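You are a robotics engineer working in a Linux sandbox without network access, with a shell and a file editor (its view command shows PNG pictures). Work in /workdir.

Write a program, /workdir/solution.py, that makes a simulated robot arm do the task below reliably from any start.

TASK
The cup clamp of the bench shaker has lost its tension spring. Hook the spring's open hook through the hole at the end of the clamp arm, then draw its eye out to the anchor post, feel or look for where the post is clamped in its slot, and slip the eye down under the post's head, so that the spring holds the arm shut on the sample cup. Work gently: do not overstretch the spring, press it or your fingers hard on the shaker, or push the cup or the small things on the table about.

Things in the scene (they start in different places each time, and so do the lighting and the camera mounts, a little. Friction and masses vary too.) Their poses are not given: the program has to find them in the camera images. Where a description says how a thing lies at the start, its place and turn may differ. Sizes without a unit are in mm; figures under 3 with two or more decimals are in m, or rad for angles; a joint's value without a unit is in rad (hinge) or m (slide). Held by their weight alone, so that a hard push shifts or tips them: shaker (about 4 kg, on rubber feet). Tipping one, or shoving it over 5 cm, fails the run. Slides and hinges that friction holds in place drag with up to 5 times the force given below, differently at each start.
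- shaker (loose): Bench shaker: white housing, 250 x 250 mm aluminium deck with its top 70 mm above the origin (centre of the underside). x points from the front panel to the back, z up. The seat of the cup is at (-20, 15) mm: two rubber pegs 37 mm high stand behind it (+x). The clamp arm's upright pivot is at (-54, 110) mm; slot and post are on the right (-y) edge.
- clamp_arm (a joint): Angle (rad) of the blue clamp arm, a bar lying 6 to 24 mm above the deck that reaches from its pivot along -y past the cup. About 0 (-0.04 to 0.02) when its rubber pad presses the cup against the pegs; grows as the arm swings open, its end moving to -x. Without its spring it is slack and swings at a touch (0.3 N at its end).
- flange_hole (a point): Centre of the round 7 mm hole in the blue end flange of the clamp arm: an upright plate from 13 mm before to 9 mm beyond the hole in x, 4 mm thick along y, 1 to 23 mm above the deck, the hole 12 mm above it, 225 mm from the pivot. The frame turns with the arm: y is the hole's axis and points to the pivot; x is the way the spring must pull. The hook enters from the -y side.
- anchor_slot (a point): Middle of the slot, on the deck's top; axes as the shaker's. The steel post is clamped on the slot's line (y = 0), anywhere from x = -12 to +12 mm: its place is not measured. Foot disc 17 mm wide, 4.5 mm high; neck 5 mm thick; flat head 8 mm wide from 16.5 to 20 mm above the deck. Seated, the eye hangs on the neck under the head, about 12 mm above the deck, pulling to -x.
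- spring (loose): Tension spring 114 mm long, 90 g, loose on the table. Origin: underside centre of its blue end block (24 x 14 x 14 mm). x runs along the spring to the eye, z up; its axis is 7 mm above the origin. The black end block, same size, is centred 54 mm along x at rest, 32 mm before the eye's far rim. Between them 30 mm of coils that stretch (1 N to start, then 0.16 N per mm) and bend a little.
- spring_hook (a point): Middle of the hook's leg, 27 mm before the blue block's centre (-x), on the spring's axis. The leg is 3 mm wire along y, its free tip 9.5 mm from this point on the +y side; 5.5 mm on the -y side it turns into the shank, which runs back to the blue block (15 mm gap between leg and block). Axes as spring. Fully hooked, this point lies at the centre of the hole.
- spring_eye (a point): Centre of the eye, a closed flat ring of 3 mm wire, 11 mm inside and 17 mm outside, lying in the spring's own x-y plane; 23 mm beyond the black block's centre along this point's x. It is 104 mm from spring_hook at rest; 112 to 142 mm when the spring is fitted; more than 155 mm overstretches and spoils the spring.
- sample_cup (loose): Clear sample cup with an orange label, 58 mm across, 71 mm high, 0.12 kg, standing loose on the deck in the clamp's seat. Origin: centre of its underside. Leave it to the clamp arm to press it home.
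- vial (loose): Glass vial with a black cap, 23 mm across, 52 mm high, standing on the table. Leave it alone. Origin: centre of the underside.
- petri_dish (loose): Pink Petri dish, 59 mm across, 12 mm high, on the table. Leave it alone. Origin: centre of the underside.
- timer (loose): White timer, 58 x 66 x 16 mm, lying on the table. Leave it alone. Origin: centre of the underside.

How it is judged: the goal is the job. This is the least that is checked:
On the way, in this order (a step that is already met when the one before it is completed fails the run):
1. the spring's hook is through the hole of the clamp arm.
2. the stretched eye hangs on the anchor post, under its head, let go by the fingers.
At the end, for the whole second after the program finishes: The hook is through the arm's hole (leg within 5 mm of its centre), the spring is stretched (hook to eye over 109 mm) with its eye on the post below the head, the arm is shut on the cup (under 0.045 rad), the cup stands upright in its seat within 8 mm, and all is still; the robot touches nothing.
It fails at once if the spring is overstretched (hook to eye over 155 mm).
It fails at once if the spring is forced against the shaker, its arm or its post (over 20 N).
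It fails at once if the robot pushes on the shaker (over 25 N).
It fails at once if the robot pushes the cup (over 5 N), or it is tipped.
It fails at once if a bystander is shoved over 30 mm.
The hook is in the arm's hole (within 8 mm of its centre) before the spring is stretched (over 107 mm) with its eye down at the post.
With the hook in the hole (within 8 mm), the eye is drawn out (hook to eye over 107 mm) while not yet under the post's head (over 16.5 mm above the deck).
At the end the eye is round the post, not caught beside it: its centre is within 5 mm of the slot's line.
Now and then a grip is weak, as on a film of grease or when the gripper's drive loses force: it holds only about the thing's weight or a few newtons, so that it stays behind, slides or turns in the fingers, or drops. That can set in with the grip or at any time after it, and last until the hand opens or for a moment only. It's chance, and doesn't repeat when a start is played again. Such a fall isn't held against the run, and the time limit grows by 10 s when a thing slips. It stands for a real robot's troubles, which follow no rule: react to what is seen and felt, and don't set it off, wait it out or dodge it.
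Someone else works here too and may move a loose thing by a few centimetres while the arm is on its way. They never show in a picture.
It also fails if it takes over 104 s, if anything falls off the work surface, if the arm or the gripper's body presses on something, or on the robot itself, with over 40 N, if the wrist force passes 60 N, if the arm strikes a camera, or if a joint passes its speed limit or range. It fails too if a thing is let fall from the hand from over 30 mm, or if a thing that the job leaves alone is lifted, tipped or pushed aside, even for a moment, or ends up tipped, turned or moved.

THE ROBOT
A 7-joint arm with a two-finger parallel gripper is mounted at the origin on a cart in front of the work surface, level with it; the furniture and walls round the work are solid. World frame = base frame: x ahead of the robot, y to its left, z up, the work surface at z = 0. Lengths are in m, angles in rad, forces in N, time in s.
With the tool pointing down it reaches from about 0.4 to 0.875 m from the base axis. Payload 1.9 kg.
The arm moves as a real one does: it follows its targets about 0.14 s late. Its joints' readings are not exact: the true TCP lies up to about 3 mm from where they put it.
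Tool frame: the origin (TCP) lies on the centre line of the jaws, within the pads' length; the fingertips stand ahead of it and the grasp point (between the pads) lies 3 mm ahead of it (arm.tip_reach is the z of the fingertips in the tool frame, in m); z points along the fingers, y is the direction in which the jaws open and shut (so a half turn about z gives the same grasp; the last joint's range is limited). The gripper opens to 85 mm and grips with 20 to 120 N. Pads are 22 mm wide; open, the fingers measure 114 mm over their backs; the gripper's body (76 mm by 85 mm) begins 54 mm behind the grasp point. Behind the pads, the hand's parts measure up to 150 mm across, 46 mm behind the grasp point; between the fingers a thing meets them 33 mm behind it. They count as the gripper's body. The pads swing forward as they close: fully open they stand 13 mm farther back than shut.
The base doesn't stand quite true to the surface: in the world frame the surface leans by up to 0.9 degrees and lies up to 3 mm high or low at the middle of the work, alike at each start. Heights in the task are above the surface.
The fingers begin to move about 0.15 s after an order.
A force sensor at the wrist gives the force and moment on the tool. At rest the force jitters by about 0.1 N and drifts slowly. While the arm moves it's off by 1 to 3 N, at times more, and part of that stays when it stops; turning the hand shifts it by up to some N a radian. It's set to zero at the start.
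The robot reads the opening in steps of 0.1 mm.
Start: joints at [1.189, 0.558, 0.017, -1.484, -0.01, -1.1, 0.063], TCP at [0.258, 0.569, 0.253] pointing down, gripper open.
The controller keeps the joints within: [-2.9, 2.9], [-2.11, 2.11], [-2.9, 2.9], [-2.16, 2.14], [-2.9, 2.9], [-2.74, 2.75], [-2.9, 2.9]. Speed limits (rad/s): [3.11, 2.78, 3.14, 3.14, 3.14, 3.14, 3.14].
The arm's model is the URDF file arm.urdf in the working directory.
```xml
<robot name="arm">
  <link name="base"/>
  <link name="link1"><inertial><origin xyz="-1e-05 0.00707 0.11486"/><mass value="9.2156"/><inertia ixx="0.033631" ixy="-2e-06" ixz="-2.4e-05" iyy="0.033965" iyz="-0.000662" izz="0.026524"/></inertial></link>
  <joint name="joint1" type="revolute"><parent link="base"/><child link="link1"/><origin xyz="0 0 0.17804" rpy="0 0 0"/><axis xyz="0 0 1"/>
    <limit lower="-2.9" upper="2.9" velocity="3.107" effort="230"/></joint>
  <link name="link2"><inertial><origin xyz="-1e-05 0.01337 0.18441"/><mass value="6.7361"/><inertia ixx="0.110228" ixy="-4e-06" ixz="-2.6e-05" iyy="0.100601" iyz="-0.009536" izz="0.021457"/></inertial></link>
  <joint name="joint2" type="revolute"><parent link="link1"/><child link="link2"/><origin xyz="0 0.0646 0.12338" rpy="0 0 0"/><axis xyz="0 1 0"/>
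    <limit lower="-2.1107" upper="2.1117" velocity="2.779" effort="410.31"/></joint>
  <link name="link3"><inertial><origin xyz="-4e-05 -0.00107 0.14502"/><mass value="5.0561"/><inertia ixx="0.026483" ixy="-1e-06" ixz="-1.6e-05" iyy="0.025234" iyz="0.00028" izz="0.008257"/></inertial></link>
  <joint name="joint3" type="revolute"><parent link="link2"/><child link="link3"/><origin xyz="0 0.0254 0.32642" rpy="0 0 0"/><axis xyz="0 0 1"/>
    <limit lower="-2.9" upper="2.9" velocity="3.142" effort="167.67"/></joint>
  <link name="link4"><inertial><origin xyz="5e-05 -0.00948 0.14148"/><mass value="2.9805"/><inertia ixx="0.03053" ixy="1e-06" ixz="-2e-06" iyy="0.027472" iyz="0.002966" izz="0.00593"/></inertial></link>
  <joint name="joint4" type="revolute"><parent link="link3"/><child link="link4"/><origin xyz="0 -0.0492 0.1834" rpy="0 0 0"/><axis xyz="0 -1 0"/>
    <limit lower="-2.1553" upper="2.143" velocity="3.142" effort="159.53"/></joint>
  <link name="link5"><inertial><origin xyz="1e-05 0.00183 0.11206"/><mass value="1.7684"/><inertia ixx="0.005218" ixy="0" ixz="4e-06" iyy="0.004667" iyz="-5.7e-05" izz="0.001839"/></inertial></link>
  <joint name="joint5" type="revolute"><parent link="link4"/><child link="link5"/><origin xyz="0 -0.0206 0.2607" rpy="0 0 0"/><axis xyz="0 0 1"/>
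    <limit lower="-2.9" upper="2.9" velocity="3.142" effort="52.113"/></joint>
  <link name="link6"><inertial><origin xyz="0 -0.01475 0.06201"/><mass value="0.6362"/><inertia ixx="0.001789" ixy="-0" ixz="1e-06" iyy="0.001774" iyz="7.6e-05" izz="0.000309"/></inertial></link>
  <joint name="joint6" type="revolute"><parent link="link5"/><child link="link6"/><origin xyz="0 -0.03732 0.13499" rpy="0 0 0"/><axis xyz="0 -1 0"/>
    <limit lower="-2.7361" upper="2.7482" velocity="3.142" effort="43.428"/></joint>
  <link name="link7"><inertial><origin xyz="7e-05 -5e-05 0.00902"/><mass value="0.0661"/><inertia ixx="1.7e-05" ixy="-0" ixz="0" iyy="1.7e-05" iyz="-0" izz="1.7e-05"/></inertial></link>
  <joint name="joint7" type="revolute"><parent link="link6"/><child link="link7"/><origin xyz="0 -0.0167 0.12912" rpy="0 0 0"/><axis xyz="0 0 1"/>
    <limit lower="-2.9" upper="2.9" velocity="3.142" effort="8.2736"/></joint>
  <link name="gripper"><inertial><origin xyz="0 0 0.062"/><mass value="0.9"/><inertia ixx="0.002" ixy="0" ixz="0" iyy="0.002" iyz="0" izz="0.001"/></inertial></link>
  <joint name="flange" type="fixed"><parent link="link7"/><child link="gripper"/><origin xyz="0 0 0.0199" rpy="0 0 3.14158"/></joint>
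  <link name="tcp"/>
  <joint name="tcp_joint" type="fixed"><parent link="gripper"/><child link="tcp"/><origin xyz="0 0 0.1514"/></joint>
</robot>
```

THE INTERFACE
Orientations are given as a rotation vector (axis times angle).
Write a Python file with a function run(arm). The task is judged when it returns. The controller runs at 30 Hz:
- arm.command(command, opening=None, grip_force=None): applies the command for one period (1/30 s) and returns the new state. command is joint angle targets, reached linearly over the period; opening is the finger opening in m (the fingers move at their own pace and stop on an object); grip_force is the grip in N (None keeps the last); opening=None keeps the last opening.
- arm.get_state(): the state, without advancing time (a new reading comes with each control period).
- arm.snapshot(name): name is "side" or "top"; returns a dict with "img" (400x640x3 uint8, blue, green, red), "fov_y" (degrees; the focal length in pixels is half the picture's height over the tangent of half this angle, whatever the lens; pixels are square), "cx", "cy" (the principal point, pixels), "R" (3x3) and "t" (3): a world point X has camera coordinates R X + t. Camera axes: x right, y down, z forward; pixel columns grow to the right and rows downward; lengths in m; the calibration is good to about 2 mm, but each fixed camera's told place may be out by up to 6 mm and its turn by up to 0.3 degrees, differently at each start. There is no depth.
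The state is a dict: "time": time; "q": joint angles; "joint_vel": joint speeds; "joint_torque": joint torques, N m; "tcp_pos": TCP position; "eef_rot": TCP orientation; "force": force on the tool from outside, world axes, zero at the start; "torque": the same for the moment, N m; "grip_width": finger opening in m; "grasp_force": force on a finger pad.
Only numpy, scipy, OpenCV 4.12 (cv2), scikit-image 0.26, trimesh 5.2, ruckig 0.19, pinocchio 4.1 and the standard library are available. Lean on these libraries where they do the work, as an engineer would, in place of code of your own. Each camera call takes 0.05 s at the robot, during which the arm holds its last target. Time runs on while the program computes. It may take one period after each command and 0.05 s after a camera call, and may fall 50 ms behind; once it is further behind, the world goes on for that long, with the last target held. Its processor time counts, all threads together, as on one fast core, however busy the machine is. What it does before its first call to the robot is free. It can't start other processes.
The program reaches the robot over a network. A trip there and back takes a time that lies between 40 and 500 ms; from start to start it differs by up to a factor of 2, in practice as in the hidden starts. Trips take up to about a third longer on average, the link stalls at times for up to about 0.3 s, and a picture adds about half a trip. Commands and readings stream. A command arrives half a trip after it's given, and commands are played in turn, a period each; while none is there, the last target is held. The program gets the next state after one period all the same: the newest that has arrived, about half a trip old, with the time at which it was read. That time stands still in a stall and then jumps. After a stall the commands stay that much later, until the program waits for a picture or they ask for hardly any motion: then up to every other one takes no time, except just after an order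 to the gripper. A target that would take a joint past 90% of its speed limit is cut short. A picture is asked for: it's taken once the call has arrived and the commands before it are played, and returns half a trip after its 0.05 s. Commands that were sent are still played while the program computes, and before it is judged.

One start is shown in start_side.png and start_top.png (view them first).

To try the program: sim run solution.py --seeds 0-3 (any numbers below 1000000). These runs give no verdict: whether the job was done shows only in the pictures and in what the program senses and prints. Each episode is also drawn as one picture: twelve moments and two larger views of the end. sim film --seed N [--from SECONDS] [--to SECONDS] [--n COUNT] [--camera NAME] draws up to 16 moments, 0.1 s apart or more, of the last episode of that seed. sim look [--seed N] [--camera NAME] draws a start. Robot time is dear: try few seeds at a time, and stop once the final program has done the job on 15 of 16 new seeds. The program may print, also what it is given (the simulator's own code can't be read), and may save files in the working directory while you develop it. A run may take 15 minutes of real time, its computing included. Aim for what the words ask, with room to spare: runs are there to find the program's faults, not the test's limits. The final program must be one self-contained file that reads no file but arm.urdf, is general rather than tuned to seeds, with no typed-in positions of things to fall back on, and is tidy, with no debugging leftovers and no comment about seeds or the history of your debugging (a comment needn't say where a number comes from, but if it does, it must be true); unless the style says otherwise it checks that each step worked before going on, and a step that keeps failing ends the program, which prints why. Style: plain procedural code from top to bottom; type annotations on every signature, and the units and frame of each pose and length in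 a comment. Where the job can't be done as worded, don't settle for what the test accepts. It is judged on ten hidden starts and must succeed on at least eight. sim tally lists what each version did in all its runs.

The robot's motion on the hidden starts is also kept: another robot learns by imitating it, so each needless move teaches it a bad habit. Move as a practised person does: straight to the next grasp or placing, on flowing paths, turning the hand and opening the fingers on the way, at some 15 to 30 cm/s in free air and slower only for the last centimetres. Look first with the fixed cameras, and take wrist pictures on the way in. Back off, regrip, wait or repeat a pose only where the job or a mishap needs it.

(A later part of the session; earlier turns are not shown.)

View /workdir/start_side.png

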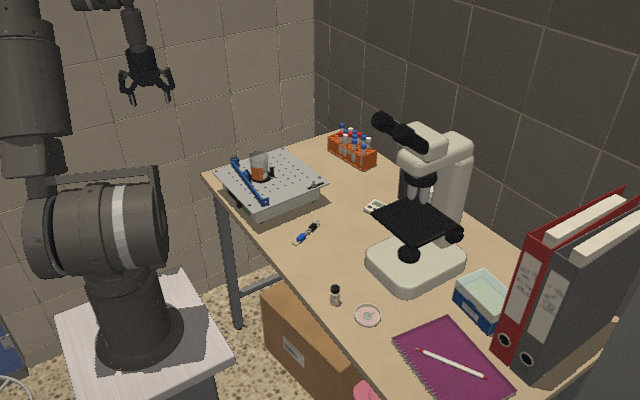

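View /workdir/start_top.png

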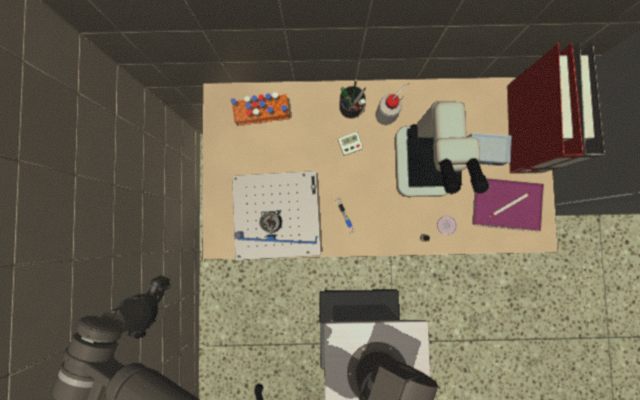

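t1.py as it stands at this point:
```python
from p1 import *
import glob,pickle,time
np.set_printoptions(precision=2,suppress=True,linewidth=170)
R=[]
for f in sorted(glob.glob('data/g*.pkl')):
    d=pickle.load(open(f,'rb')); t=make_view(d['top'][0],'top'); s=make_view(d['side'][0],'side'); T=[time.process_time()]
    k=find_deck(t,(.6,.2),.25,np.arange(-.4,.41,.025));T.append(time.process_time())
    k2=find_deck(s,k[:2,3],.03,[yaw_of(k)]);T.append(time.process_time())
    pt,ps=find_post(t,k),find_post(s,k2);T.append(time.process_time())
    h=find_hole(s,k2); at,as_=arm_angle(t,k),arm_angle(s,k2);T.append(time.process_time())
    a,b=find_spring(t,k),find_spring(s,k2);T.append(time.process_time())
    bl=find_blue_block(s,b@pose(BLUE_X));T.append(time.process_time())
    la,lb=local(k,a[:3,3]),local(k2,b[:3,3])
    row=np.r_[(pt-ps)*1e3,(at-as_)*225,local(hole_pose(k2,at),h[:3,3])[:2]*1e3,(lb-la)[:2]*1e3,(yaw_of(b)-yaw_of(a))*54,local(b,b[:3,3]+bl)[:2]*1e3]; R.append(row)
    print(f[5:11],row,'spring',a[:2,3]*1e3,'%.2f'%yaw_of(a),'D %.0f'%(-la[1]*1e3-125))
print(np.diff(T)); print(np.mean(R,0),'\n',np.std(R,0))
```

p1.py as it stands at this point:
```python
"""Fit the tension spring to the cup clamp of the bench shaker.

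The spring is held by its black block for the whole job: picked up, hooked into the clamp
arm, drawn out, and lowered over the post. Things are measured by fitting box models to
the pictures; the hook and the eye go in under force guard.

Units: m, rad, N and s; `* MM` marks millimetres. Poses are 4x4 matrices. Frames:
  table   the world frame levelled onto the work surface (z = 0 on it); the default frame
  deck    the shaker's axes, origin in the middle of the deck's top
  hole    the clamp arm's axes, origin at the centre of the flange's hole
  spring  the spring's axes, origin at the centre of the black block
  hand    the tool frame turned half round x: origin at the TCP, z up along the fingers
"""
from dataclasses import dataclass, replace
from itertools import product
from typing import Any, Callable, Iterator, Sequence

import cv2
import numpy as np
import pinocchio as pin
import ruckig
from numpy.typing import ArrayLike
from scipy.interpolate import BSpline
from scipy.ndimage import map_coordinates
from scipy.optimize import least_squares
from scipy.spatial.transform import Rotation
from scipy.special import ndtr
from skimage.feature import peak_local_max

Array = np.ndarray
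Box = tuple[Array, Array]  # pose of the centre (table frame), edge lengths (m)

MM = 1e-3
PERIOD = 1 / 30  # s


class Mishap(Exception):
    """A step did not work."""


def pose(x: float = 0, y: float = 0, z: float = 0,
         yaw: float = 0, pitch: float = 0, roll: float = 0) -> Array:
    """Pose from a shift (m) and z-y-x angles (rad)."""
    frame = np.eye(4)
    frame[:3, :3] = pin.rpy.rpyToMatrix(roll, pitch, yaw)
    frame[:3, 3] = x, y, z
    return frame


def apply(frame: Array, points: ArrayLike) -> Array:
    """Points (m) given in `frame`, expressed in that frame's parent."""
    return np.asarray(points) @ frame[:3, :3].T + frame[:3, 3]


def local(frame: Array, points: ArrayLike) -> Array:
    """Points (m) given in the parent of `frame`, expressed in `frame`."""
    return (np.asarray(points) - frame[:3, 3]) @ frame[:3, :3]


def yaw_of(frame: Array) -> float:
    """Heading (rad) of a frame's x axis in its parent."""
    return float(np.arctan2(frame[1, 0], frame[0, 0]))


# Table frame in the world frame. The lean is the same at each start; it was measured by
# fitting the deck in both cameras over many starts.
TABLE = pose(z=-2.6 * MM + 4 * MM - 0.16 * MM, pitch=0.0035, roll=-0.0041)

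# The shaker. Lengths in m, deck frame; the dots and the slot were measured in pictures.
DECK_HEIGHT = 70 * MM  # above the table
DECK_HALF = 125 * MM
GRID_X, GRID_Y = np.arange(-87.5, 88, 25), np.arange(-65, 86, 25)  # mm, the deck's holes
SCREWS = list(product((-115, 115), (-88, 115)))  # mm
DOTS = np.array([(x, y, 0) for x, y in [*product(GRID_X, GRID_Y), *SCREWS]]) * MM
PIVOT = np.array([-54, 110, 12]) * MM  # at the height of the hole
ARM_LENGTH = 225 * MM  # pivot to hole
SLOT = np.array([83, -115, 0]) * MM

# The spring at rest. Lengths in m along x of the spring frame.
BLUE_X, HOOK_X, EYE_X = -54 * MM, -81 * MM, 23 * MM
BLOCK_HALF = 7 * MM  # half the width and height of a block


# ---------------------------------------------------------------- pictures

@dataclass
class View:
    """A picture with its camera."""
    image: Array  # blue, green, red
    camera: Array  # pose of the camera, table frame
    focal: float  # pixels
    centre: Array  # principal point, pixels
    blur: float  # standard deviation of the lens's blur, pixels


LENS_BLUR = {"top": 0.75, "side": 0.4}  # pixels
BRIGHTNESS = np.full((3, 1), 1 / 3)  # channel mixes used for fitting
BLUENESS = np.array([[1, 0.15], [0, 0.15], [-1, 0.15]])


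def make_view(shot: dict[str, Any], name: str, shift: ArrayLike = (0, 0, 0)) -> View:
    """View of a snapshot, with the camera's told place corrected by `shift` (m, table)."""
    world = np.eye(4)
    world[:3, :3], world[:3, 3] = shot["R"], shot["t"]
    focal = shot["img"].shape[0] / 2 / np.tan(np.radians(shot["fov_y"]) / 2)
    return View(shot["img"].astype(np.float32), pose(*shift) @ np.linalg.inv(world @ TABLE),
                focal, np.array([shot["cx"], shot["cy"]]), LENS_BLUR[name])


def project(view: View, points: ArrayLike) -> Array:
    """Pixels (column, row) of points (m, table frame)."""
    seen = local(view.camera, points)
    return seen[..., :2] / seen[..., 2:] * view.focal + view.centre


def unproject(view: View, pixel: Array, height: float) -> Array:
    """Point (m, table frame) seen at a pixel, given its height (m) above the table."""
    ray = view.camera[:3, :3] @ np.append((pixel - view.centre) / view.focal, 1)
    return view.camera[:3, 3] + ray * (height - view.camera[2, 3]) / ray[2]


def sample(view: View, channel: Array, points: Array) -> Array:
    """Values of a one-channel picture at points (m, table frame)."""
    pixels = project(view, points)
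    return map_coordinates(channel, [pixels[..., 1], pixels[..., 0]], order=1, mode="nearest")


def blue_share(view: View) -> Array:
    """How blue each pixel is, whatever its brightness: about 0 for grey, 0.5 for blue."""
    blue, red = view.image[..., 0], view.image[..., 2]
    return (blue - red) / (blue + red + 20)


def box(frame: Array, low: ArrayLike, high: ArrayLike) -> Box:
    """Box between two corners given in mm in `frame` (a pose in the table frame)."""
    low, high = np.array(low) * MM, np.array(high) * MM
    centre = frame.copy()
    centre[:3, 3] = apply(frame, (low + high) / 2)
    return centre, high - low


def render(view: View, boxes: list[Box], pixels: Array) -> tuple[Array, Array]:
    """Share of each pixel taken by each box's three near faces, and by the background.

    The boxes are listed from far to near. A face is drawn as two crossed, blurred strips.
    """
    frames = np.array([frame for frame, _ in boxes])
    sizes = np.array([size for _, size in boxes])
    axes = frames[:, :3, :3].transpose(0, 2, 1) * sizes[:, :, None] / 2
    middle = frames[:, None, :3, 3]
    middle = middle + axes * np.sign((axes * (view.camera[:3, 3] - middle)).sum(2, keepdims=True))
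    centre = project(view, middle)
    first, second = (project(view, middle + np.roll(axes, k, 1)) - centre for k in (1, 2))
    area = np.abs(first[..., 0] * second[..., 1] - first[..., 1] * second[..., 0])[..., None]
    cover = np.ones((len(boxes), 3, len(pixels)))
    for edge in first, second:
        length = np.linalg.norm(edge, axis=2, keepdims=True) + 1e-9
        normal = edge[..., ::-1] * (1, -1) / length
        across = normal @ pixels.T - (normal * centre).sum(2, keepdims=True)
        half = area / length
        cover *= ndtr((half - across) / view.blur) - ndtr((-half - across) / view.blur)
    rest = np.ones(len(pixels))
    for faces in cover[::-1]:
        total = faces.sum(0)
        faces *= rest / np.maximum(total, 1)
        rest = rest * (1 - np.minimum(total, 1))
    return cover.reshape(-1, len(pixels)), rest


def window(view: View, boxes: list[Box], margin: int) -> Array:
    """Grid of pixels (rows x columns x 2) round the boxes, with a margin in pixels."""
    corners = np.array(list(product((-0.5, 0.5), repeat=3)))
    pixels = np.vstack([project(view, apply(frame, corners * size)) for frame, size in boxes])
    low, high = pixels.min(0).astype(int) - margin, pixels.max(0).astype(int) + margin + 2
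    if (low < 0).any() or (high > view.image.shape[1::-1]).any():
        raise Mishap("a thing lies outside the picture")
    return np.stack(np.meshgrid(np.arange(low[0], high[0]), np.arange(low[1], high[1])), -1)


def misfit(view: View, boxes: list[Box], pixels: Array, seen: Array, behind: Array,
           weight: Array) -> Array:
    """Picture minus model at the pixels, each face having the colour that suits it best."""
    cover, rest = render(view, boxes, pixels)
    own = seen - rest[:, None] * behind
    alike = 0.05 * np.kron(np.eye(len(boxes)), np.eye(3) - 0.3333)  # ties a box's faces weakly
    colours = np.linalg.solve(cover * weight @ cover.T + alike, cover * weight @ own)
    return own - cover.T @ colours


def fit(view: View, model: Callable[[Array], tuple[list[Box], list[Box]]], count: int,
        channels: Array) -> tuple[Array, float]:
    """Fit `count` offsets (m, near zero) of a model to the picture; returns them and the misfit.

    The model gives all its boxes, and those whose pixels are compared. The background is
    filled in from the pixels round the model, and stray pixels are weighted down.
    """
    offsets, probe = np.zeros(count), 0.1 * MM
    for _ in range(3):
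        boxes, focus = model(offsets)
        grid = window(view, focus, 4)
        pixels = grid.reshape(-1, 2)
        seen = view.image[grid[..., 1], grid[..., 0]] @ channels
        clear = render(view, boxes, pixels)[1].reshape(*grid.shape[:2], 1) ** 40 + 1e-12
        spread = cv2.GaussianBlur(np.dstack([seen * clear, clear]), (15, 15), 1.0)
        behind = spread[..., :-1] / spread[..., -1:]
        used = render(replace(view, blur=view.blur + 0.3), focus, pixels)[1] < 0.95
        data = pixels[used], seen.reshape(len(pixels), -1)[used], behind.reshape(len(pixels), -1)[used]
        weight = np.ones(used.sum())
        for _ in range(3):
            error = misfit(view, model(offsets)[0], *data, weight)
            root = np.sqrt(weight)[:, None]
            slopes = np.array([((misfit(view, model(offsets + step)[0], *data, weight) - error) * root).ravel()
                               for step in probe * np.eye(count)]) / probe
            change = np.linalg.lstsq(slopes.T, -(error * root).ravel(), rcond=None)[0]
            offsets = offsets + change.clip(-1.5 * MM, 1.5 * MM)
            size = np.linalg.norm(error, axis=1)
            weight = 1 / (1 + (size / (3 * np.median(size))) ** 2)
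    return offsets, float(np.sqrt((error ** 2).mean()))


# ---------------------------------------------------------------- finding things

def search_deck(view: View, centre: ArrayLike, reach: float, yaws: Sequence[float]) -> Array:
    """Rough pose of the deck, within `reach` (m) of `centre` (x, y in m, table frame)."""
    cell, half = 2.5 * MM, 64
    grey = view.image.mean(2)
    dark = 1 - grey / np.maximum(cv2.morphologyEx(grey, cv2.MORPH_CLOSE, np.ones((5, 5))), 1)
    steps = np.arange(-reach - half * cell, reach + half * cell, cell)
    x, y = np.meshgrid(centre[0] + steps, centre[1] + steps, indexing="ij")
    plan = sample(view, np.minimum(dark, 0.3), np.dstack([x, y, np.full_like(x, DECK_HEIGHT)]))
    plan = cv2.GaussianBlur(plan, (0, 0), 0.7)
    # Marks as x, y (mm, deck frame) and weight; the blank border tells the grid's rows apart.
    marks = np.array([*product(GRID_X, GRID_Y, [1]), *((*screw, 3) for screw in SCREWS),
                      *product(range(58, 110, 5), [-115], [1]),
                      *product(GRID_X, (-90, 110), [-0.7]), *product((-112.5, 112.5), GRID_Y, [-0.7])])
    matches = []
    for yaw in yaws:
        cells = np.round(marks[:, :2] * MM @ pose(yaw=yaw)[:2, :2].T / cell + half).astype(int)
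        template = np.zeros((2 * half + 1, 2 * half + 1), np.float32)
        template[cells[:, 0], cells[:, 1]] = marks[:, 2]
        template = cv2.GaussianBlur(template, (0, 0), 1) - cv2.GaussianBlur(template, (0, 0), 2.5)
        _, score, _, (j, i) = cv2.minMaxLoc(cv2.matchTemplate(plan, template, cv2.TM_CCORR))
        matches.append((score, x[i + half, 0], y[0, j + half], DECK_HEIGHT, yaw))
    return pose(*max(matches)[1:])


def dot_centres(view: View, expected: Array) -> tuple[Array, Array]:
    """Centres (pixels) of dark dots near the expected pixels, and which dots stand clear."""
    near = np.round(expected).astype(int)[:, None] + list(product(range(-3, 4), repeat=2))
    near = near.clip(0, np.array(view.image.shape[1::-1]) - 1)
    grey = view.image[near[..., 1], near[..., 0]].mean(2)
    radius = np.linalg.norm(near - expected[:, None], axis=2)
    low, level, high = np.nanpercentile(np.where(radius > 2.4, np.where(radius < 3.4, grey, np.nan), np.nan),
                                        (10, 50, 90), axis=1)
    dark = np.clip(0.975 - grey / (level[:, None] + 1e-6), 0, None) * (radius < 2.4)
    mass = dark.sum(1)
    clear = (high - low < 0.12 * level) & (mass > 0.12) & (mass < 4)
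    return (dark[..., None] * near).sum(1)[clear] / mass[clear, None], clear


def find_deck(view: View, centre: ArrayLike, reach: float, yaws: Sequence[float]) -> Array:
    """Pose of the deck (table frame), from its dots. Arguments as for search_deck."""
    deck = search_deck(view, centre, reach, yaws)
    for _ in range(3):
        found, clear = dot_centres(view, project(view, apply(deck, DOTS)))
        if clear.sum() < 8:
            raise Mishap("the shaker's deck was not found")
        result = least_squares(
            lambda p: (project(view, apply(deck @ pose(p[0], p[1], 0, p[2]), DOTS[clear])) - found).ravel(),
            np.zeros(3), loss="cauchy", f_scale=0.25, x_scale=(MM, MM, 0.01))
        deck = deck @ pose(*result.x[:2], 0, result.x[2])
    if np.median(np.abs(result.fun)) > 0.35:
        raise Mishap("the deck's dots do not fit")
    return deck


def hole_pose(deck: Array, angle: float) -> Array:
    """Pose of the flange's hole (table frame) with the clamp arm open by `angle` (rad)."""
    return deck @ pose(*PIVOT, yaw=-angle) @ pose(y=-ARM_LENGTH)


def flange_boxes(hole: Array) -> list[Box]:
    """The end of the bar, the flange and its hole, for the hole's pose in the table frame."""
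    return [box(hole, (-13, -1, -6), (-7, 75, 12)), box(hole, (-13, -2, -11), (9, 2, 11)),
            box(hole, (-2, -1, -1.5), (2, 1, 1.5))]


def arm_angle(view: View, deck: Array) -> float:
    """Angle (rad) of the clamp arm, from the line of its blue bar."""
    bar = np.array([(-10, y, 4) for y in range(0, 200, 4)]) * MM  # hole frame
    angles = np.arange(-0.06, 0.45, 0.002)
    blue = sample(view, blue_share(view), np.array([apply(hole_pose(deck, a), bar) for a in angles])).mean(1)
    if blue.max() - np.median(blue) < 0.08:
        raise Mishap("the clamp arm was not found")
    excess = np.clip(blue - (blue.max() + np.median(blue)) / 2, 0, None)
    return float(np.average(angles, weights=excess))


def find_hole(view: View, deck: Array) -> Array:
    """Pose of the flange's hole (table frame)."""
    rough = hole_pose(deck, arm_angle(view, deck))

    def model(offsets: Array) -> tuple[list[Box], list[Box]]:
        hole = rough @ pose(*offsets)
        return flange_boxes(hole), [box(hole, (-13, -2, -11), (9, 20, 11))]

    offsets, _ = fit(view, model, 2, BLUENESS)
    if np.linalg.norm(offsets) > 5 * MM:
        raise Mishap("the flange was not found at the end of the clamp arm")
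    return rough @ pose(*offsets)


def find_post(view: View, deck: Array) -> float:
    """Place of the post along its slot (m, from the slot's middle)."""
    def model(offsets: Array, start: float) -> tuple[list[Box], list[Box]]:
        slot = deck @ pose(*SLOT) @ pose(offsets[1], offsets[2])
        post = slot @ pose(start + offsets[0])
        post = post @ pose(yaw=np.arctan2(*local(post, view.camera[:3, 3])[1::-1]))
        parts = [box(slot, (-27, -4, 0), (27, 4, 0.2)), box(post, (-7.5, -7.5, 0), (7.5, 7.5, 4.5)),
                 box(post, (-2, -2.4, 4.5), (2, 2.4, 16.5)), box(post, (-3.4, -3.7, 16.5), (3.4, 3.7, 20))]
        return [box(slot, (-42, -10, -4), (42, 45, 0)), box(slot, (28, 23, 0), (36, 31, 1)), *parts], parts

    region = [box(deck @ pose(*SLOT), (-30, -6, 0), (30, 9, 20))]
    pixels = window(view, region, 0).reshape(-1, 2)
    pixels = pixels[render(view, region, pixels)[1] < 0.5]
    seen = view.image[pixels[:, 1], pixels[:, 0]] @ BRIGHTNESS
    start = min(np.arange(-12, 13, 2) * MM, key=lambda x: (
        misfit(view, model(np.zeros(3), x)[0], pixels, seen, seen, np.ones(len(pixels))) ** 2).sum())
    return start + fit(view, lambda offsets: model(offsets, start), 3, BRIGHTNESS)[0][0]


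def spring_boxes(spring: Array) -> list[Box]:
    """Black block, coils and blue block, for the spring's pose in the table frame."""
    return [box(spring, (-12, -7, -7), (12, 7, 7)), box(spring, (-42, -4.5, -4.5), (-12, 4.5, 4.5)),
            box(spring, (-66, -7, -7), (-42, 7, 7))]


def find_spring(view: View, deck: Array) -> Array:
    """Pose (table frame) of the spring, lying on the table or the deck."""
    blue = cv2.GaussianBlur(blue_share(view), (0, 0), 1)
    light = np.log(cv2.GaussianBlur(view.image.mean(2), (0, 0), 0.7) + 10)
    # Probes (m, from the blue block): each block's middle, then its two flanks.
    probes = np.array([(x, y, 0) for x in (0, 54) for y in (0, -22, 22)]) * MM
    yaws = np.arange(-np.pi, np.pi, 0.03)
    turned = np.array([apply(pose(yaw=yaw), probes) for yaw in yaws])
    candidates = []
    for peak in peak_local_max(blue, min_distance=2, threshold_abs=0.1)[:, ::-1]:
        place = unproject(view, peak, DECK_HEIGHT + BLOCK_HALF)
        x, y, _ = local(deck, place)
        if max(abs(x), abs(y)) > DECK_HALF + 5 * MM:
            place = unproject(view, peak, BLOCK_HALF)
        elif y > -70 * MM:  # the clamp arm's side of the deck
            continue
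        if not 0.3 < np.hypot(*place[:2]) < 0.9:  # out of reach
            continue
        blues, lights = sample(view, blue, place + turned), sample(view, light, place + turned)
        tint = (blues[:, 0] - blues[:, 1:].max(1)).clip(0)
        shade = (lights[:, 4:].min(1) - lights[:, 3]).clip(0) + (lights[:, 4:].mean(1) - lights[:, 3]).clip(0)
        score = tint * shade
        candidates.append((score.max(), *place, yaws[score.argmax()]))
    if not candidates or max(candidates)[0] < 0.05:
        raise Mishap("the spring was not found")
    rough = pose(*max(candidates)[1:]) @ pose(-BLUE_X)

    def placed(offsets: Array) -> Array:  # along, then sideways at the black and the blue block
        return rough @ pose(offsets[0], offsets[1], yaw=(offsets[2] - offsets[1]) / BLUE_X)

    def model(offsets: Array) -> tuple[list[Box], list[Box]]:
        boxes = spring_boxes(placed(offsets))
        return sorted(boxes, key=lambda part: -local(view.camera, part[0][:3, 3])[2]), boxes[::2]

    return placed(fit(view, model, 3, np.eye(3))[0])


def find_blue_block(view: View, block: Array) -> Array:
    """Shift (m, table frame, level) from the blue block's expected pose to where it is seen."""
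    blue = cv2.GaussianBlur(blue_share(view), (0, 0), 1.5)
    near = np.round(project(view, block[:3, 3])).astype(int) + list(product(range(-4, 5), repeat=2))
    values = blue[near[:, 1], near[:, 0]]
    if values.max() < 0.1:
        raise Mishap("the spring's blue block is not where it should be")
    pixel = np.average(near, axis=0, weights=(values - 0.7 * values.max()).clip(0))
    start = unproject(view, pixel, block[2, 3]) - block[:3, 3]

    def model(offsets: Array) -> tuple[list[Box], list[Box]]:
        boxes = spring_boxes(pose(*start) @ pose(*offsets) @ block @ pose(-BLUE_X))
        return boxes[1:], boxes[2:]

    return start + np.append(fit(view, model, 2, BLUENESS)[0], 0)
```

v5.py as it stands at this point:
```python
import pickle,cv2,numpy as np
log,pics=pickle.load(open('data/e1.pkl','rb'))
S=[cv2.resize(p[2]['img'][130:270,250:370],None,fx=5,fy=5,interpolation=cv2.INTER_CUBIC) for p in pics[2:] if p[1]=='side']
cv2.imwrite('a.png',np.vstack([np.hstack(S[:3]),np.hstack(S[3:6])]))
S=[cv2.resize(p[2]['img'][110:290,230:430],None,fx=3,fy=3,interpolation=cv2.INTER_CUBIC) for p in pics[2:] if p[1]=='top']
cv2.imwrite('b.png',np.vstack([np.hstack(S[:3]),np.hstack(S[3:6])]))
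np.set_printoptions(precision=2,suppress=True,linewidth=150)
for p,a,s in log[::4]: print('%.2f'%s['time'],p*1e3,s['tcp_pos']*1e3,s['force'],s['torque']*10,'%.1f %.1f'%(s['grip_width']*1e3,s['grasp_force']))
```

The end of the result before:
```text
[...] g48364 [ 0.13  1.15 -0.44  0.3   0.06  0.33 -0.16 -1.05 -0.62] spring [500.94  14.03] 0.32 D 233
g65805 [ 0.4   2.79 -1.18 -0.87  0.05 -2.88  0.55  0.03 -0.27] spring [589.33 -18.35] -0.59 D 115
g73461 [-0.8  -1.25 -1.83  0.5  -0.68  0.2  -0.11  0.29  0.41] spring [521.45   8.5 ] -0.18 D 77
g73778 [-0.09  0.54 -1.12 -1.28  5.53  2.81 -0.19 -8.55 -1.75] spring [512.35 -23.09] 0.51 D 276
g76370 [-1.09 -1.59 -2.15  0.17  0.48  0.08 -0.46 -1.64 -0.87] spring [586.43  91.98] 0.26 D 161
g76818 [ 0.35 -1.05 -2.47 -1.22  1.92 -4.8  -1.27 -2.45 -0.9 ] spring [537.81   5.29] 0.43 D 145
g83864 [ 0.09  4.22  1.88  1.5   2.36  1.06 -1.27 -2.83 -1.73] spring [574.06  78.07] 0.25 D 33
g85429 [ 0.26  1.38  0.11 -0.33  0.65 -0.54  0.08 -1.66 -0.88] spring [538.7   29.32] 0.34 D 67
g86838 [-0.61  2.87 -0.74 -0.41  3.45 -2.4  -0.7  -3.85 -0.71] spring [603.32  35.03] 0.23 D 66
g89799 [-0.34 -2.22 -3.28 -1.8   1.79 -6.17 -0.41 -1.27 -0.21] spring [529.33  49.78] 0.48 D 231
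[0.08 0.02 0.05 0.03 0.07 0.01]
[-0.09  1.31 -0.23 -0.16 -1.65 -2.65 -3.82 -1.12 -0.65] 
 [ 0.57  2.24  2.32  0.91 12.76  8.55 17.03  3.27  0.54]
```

```bash
cd /workdir; export OMP_NUM_THREADS=1 OPENBLAS_NUM_THREADS=1
cat > dbg.py <<'E'
import cv2,numpy as np
from itertools import product
def wire(S,v,boxes,k=10,m=6,extra=[]):
    g=S.window(v,boxes+extra,m); lo=g[0,0]; im=cv2.resize(v.image[g[...,1],g[...,0]].astype(np.uint8),None,fx=k,fy=k,interpolation=cv2.INTER_NEAREST)
    C=np.array(list(product((-.5,.5),repeat=3)))
    for T,s in boxes:
        p=((S.project(v,S.apply(T,C*s))-lo+.5)*k).astype(int)
        for i in range(8):
            for j in range(i):
                if (C[i]!=C[j]).sum()==1: cv2.line(im,tuple(p[i]),tuple(p[j]),(0,255,0),1,cv2.LINE_AA)
    return im
def tile(fn,out,n=4):
    H=max(o.shape[0] for o in out)+4;W=max(o.shape[1] for o in out)+4
    out=[np.pad(o,((0,H-o.shape[0]),(0,W-o.shape[1]),(0,0))) for o in out]
    while len(out)%n: out.append(out[0]*0)
    cv2.imwrite(fn,np.vstack([np.hstack(out[i:i+n]) for i in range(0,len(out),n)]))
E
cat > t2.py <<'E'
from p1 import *
import p1,pickle,dbg
O=[]
for f in ('35939','46396','73778','86838','10963','43839'):
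    d=pickle.load(open(f'data/g{f}.pkl','rb')); t=make_view(d['top'][0],'top'); s=make_view(d['side'][0],'side')
    k=find_deck(t,(.6,.2),.25,np.arange(-.4,.41,.025)); k2=find_deck(s,k[:2,3],.03,[yaw_of(k)])
    if f in('10963','43839'): O+=[dbg.wire(p1,t,flange_boxes(hole_pose(k,arm_angle(t,k)))),dbg.wire(p1,s,flange_boxes(find_hole(s,k2)))]
    else: O+=[dbg.wire(p1,t,spring_boxes(find_spring(t,k))),dbg.wire(p1,s,spring_boxes(find_spring(s,k2)))]
dbg.tile('a.png',O)
E
python t2.py
```

View /workdir/a.png

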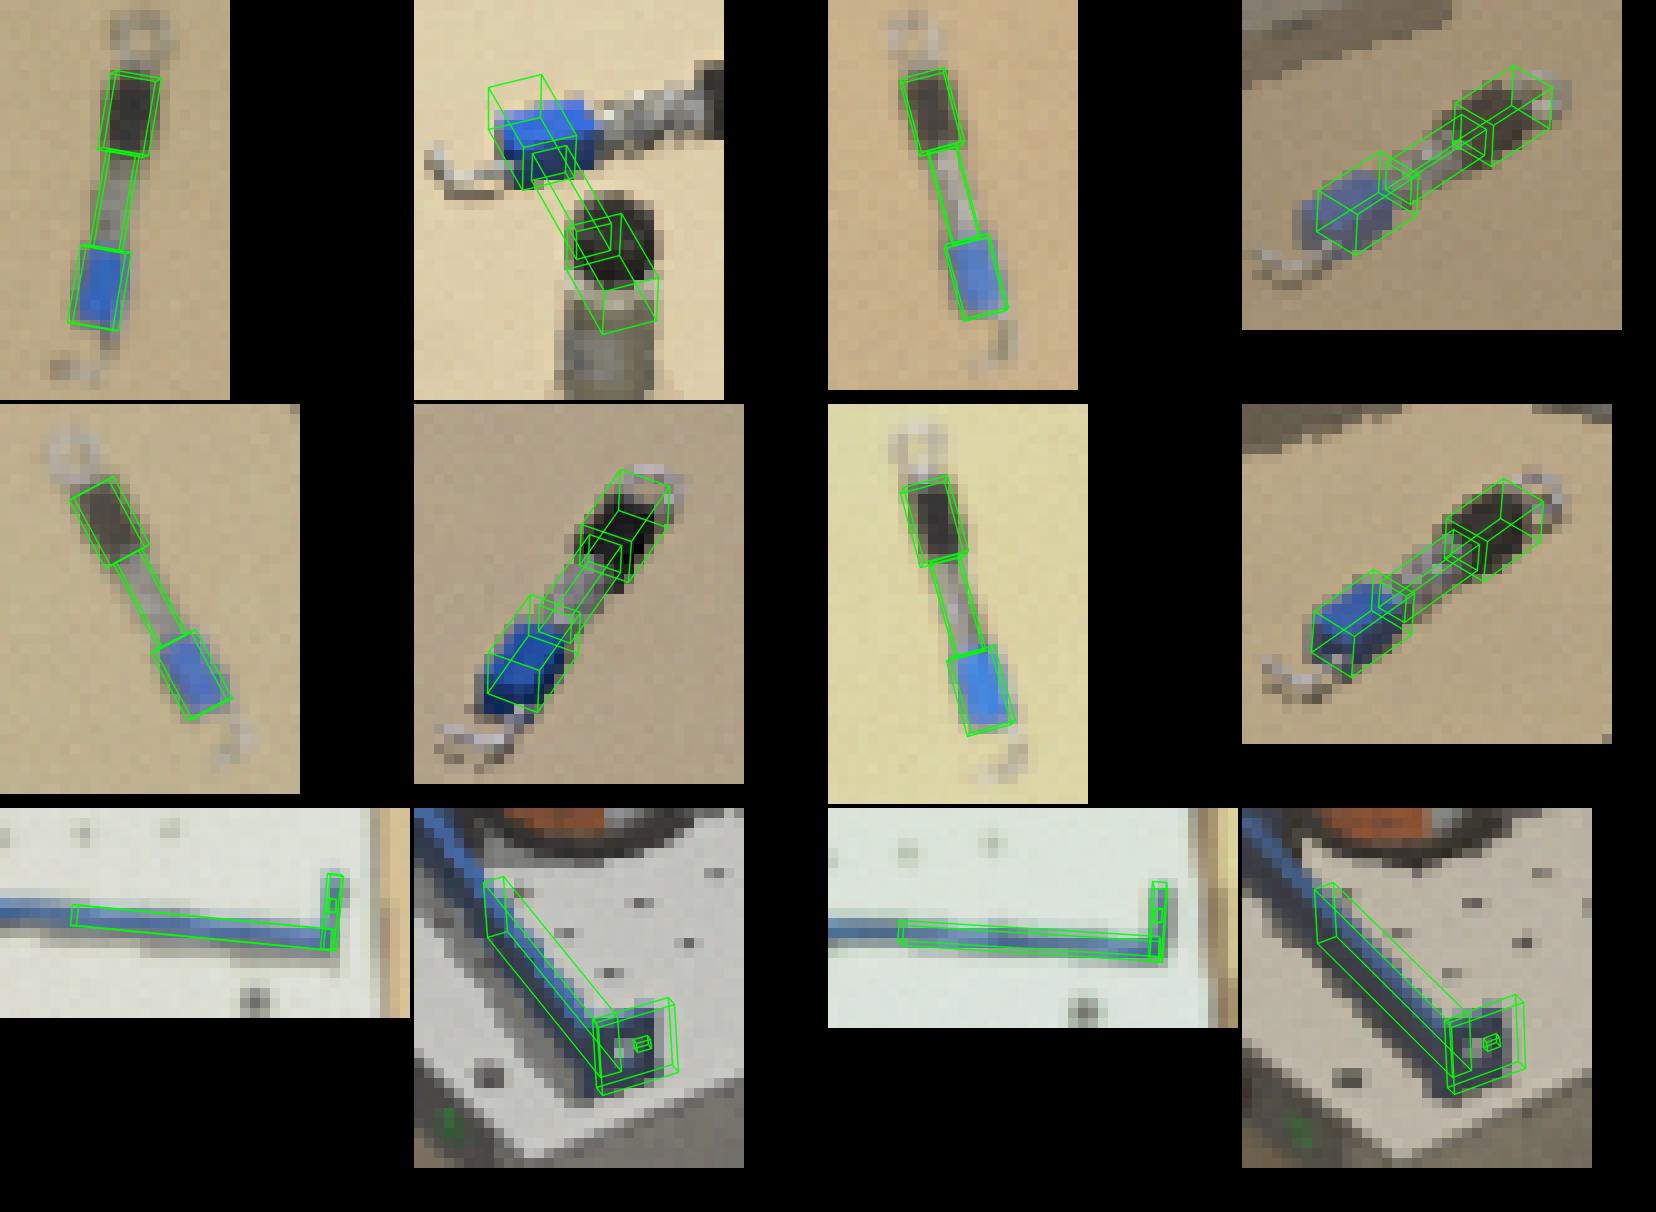

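```bash
cd /workdir; export OMP_NUM_THREADS=1 OPENBLAS_NUM_THREADS=1
python - <<'E'
s=open('p1.py').read()
s=s.replace('''           weight: Array) -> Array:
    """Picture minus model at the pixels, each face having the colour that suits it best."""''','''           weight: Array, tie: float) -> Array:
    """Picture minus model at the pixels, each face having the colour that suits it best.

    `tie` (in pixels' worth) pulls the colours of one box's faces together.
    """''')
s=s.replace("alike = 0.05 * np.kron(np.eye(len(boxes)), np.eye(3) - 0.3333)  # ties a box's faces weakly","alike = tie * np.kron(np.eye(len(boxes)), np.eye(3) - 1 / 3) + 1e-4 * np.eye(len(cover))")
s=s.replace("""    for _ in range(3):
        boxes, focus = model(offsets)
        grid = window(view, focus, 4)""","""    for reach, tie in (4, 100), (2, 5), (1, 0.2), (1, 0.2):  # pixels; from coarse to fine
        boxes, focus = model(offsets)
        grid = window(view, focus, 5)""")
s=s.replace("(15, 15), 1.0)","(15, 15), reach)").replace("*data, weight)","*data, weight, tie)").replace("np.ones(len(pixels))) ** 2","np.ones(len(pixels)), 0.2) ** 2")
s=s.replace("view.blur + 0.3), focus","view.blur + 0.3 * reach), focus")
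a=s.index('def arm_angle'); b=s.index('def find_hole')
s=s[:a]+'''def arm_angle(view: View, deck: Array) -> float:
    """Angle (rad) of the clamp arm, from the upper far edge of its blue bar."""
    edge = np.array([[(x, y, 12) for y in range(8, 100, 3)] for x in (-10, -4)]) * MM  # hole frame
    angles = np.arange(-0.06, 0.45, 0.003)
    blue = sample(view, blue_share(view), np.array([apply(hole_pose(deck, a), edge) for a in angles]))
    contrast = np.median(blue[:, 0] - blue[:, 1], axis=1)
    if contrast.max() < 0.04:
        raise Mishap("the clamp arm was not found")
    return float(np.average(angles, weights=(contrast - 0.7 * contrast.max()).clip(0)))


'''+s[b:]
s=s.replace("""    # Probes (m, from the blue block): each block's middle, then its two flanks.
    probes = np.array([(x, y, 0) for x in (0, 54) for y in (0, -22, 22)]) * MM""","""    # Probes (m, from the blue block) at the blue block, coils and black block: middle, two flanks.
    probes = np.array([[(x, y, 0) for y in (0, -22, 22)] for x in (0, 27, 54)]) * MM""")
a=s.index("        tint = (blues"); b=s.index("        candidates.append")
s=s[:a]+'''        bluer, darker = blues[..., :1] - blues[..., 1:], lights[..., 1:] - lights[..., :1]
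        coils = np.hypot(2 * bluer[:, 1], darker[:, 1]).min(1)
        black = darker[:, 2].min(1).clip(0) + darker[:, 2].mean(1).clip(0)
        score = bluer[:, 0].min(1).clip(0) * (0.1 + coils.clip(0, 0.3)) * black
'''+s[b:]
s=s.replace("max(candidates)[0] < 0.05","max(candidates)[0] < 0.01")
s+='''

def fingertip_z(opening: float) -> float:
    """Height (m, hand frame) of the fingertips, which swing forward as the opening (m) shrinks."""
    return -22 * MM + 57.5 * MM - np.sqrt((57.5 * MM) ** 2 - (opening / 2 - 5.7 * MM) ** 2)


def find_fingers(view: View, hand: Array, opening: float) -> Array:
    """Shift (m, table frame, level) from the open fingers' expected place to where they are seen."""
    tip, gap = fingertip_z(opening) / MM, opening / 2 / MM
    pads = [box(hand, (-11, gap, tip), (11, gap + 1, tip + 38)),
            box(hand, (-8, -gap - 7, tip), (8, -gap - 6, tip + 38))]
    links = [box(hand, (-10, -gap - 20, tip + 42), (10, gap + 20, tip + 90))]
    tips = [box(hand, (-15, y - 4, tip - 5), (15, y + 4, tip + 22)) for y in (gap, -gap - 6)]
    zoom, reach = 3, 7  # template cells a pixel; pixels searched each way
    grid, wide = window(view, tips, 0), window(view, tips, reach)
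    cells = (cv2.resize(grid.astype(np.float32), None, fx=zoom, fy=zoom)).reshape(-1, 2)
    shape = zoom * grid.shape[0], zoom * grid.shape[1]
    template = render(view, pads + links, cells)[1].reshape(shape).astype(np.float32)
    mask = (1 - render(view, tips, cells)[1]).reshape(shape).astype(np.float32)
    grey = view.image[wide[..., 1], wide[..., 0]].mean(2)
    lit = np.clip((grey - np.percentile(grey, 8) - 10) / 35, 0, 1).astype(np.float32)
    errors = cv2.matchTemplate(cv2.resize(lit, None, fx=zoom, fy=zoom), template, cv2.TM_SQDIFF, mask=mask)
    error, _, best, _ = cv2.minMaxLoc(errors / (mask ** 2).sum())
    print('   fingers',error)
    if error > 0.2:
        raise Mishap("the fingers were not found in the picture")
    tip_point = apply(hand, (0, 0, tip * MM))
    return unproject(view, project(view, tip_point) + np.array(best) / zoom - reach, tip_point[2]) - tip_point
'''
open('p1.py','w').write(s)
E
python t1.py; python t2.py; cat > t3.py <<'E'
from p1 import *
import p1,pickle,dbg
np.set_printoptions(precision=2,suppress=True,linewidth=170)
log,pics=pickle.load(open('data/e1.pkl','rb'))
for p in pics[2:]:
    if p[1]!='side': continue
    v=make_view(p[2],'side'); s=p[3]; T=np.eye(4); T[:3,:3]=Rotation.from_rotvec(s['eef_rot']).as_matrix()@np.diag([1,-1,-1]); T[:3,3]=s['tcp_pos']; T=np.linalg.inv(TABLE)@T
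    if s['grip_width']>.02: print(p[0],find_fingers(v,T,s['grip_width'])*1e3, (find_spring(v,pose(.57,.23,.07,-.12))[:3,3]-T[:3,3])*1e3)
    else: print(p[0],T[:3,3]*1e3,find_blue_block(v,T@pose(-.06,0,-.0136))*1e3)
E
python t3.py; python -c "
from p1 import *; print(TABLE@[.55,.15,0,1])"
```

View /workdir/a.png

```text
g0.pkl [-0.27 -0.13  0.21  0.06  0.61 -1.02 -0.93 -0.16  0.02] spring [492.89   4.62] 0.04 D 117
g02200 [-0.02 -2.35 -1.43 -0.67 -1.59 -1.87  0.73 -0.09 -0.84] spring [514.1  54.2] 0.19 D 163
g1.pkl [-0.75 -2.37 -1.69 -1.95 -2.09 -2.93 -0.76 -0.13  0.23] spring [579.82  26.66] -0.09 D 151
g10082 [-0.6  -0.83 -0.22  0.11 -0.63  0.11  1.22 -0.45 -0.82] spring [609.82  19.43] 0.04 D 197
g10963 [-0.63 -0.21 -0.09 -0.63 -0.87 -0.96  0.75  0.03 -0.77] spring [520.57  36.32] 0.22 D 146
g13938 [ 1.29 -0.83 -0.55  0.38 -0.48  0.5   0.68 -0.31 -1.01] spring [504.11 116.72] -0.04 D 22
g2.pkl [-0.43 -0.85 -0.05  0.56 -0.3   0.34  0.03  0.54 -1.2 ] spring [616.09 -17.78] -0.42 D 133
g21132 [ 0.84 -0.96 -0.43 -0.48  1.11 -1.77 -0.83 -0.71 -0.73] spring [594.38  86.89] 0.77 D 44
g3.pkl [  -0.46   -1.05   -0.44    1.2  -236.9  -338.18 -125.44    0.16   -0.76] spring [788.27 310.13] 2.16 D -54
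g35939 [ 0.66 -1.54 -0.86 -0.21 -0.   -1.15  0.14 -0.18 -0.67] spring [503.04 -27.83] -0.20 D 197
g37122 [-0.76 -1.05 -0.54  0.02 -1.14 -1.87  0.4   0.34 -0.25] spring [564.36  37.3 ] 0.21 D 135
g43839 [ 0.56 -0.04 -0.23  0.29  0.23  0.35  0.15 -0.24 -0.32] spring [547.26  64.94] 0.10 D 93
g46396 [ 0.09 -1.85 -1.56 -0.98 -0.16 -2.37  0.66 -0.61 -0.55] spring [579.99  94.71] 0.23 D 40
g47034 [-0.1  -0.67 -0.55 -1.17 -1.01 -2.2   0.14  0.06 -0.15] spring [497.94   8.33] -0.28 D 117
g48364 [ 0.1  -1.66 -1.1   0.26 -1.11  0.31  0.3  -0.05 -0.51] spring [500.95  13.97] 0.32 D 233
g65805 [ 0.42 -1.08 -1.01 -0.9   0.03 -2.74  0.73  0.16 -0.18] spring [589.31 -18.37] -0.59 D 115
g73461 [-0.7  -2.26 -1.25  0.48 -0.71  0.36 -0.07  0.17  0.46] spring [521.6    8.49] -0.17 D 77
g73778 [-0.06 -2.21 -1.73 -1.33 -0.98 -1.51  0.15 -0.81 -0.99] spring [512.35 -23.11] 0.51 D 276
g76370 [-1.05 -2.81 -2.08  0.18 -1.78  0.44  0.67  0.32 -0.45] spring [586.59  91.89] 0.26 D 161
g76818 [ 0.38 -2.98 -2.15 -1.25  0.21 -4.72 -0.28 -1.11 -0.72] spring [537.8    5.24] 0.43 D 145
g83864 [ 0.12  0.92  1.26  1.46  0.86  1.62 -0.08 -1.76 -1.59] spring [574.02  78.2 ] 0.25 D 33
g85429 [   0.2     0.02    0.47   -0.33 -238.68 -304.08  -98.46   -0.24   -0.51] spring [793.78 318.26] 2.18 D -236
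g86838 [-0.56 -1.1  -1.01 -0.64  0.11 -2.77  0.33 -0.72 -0.33] spring [603.4   34.97] 0.23 D 66
g89799 [-0.41 -3.76 -3.09 -1.77  0.89 -6.21  0.12 -0.63 -0.08] spring [529.38  49.74] 0.48 D 231
[0.11 0.03 0.12 0.04 0.13 0.03]
[ -0.09  -1.32  -0.84  -0.3  -20.18 -28.01  -9.15  -0.27  -0.53] 
 [ 0.57  1.08  0.93  0.85 65.62 88.53 31.24  0.51  0.45]
   fingers 0.0996972844004631
hover [3.   2.64 0.  ] [ -9.2   -2.57 -43.41]
   fingers 0.08616306632757187
open [2.31 3.11 0.  ] [ -8.18  -4.23 -11.78]
closed [493.73   3.36  20.48] [-2.93 -2.15  0.  ]
lift [492.25   4.15  61.61] [-4.26 -4.52  0.  ]
near [572.14  93.12 104.89] [-8.47 -7.1   0.  ]
post [625.76 116.37 127.92] [-8.71 -5.07 -0.  ]
[ 0.54999448  0.14999874 -0.00129999  1.        ]
```

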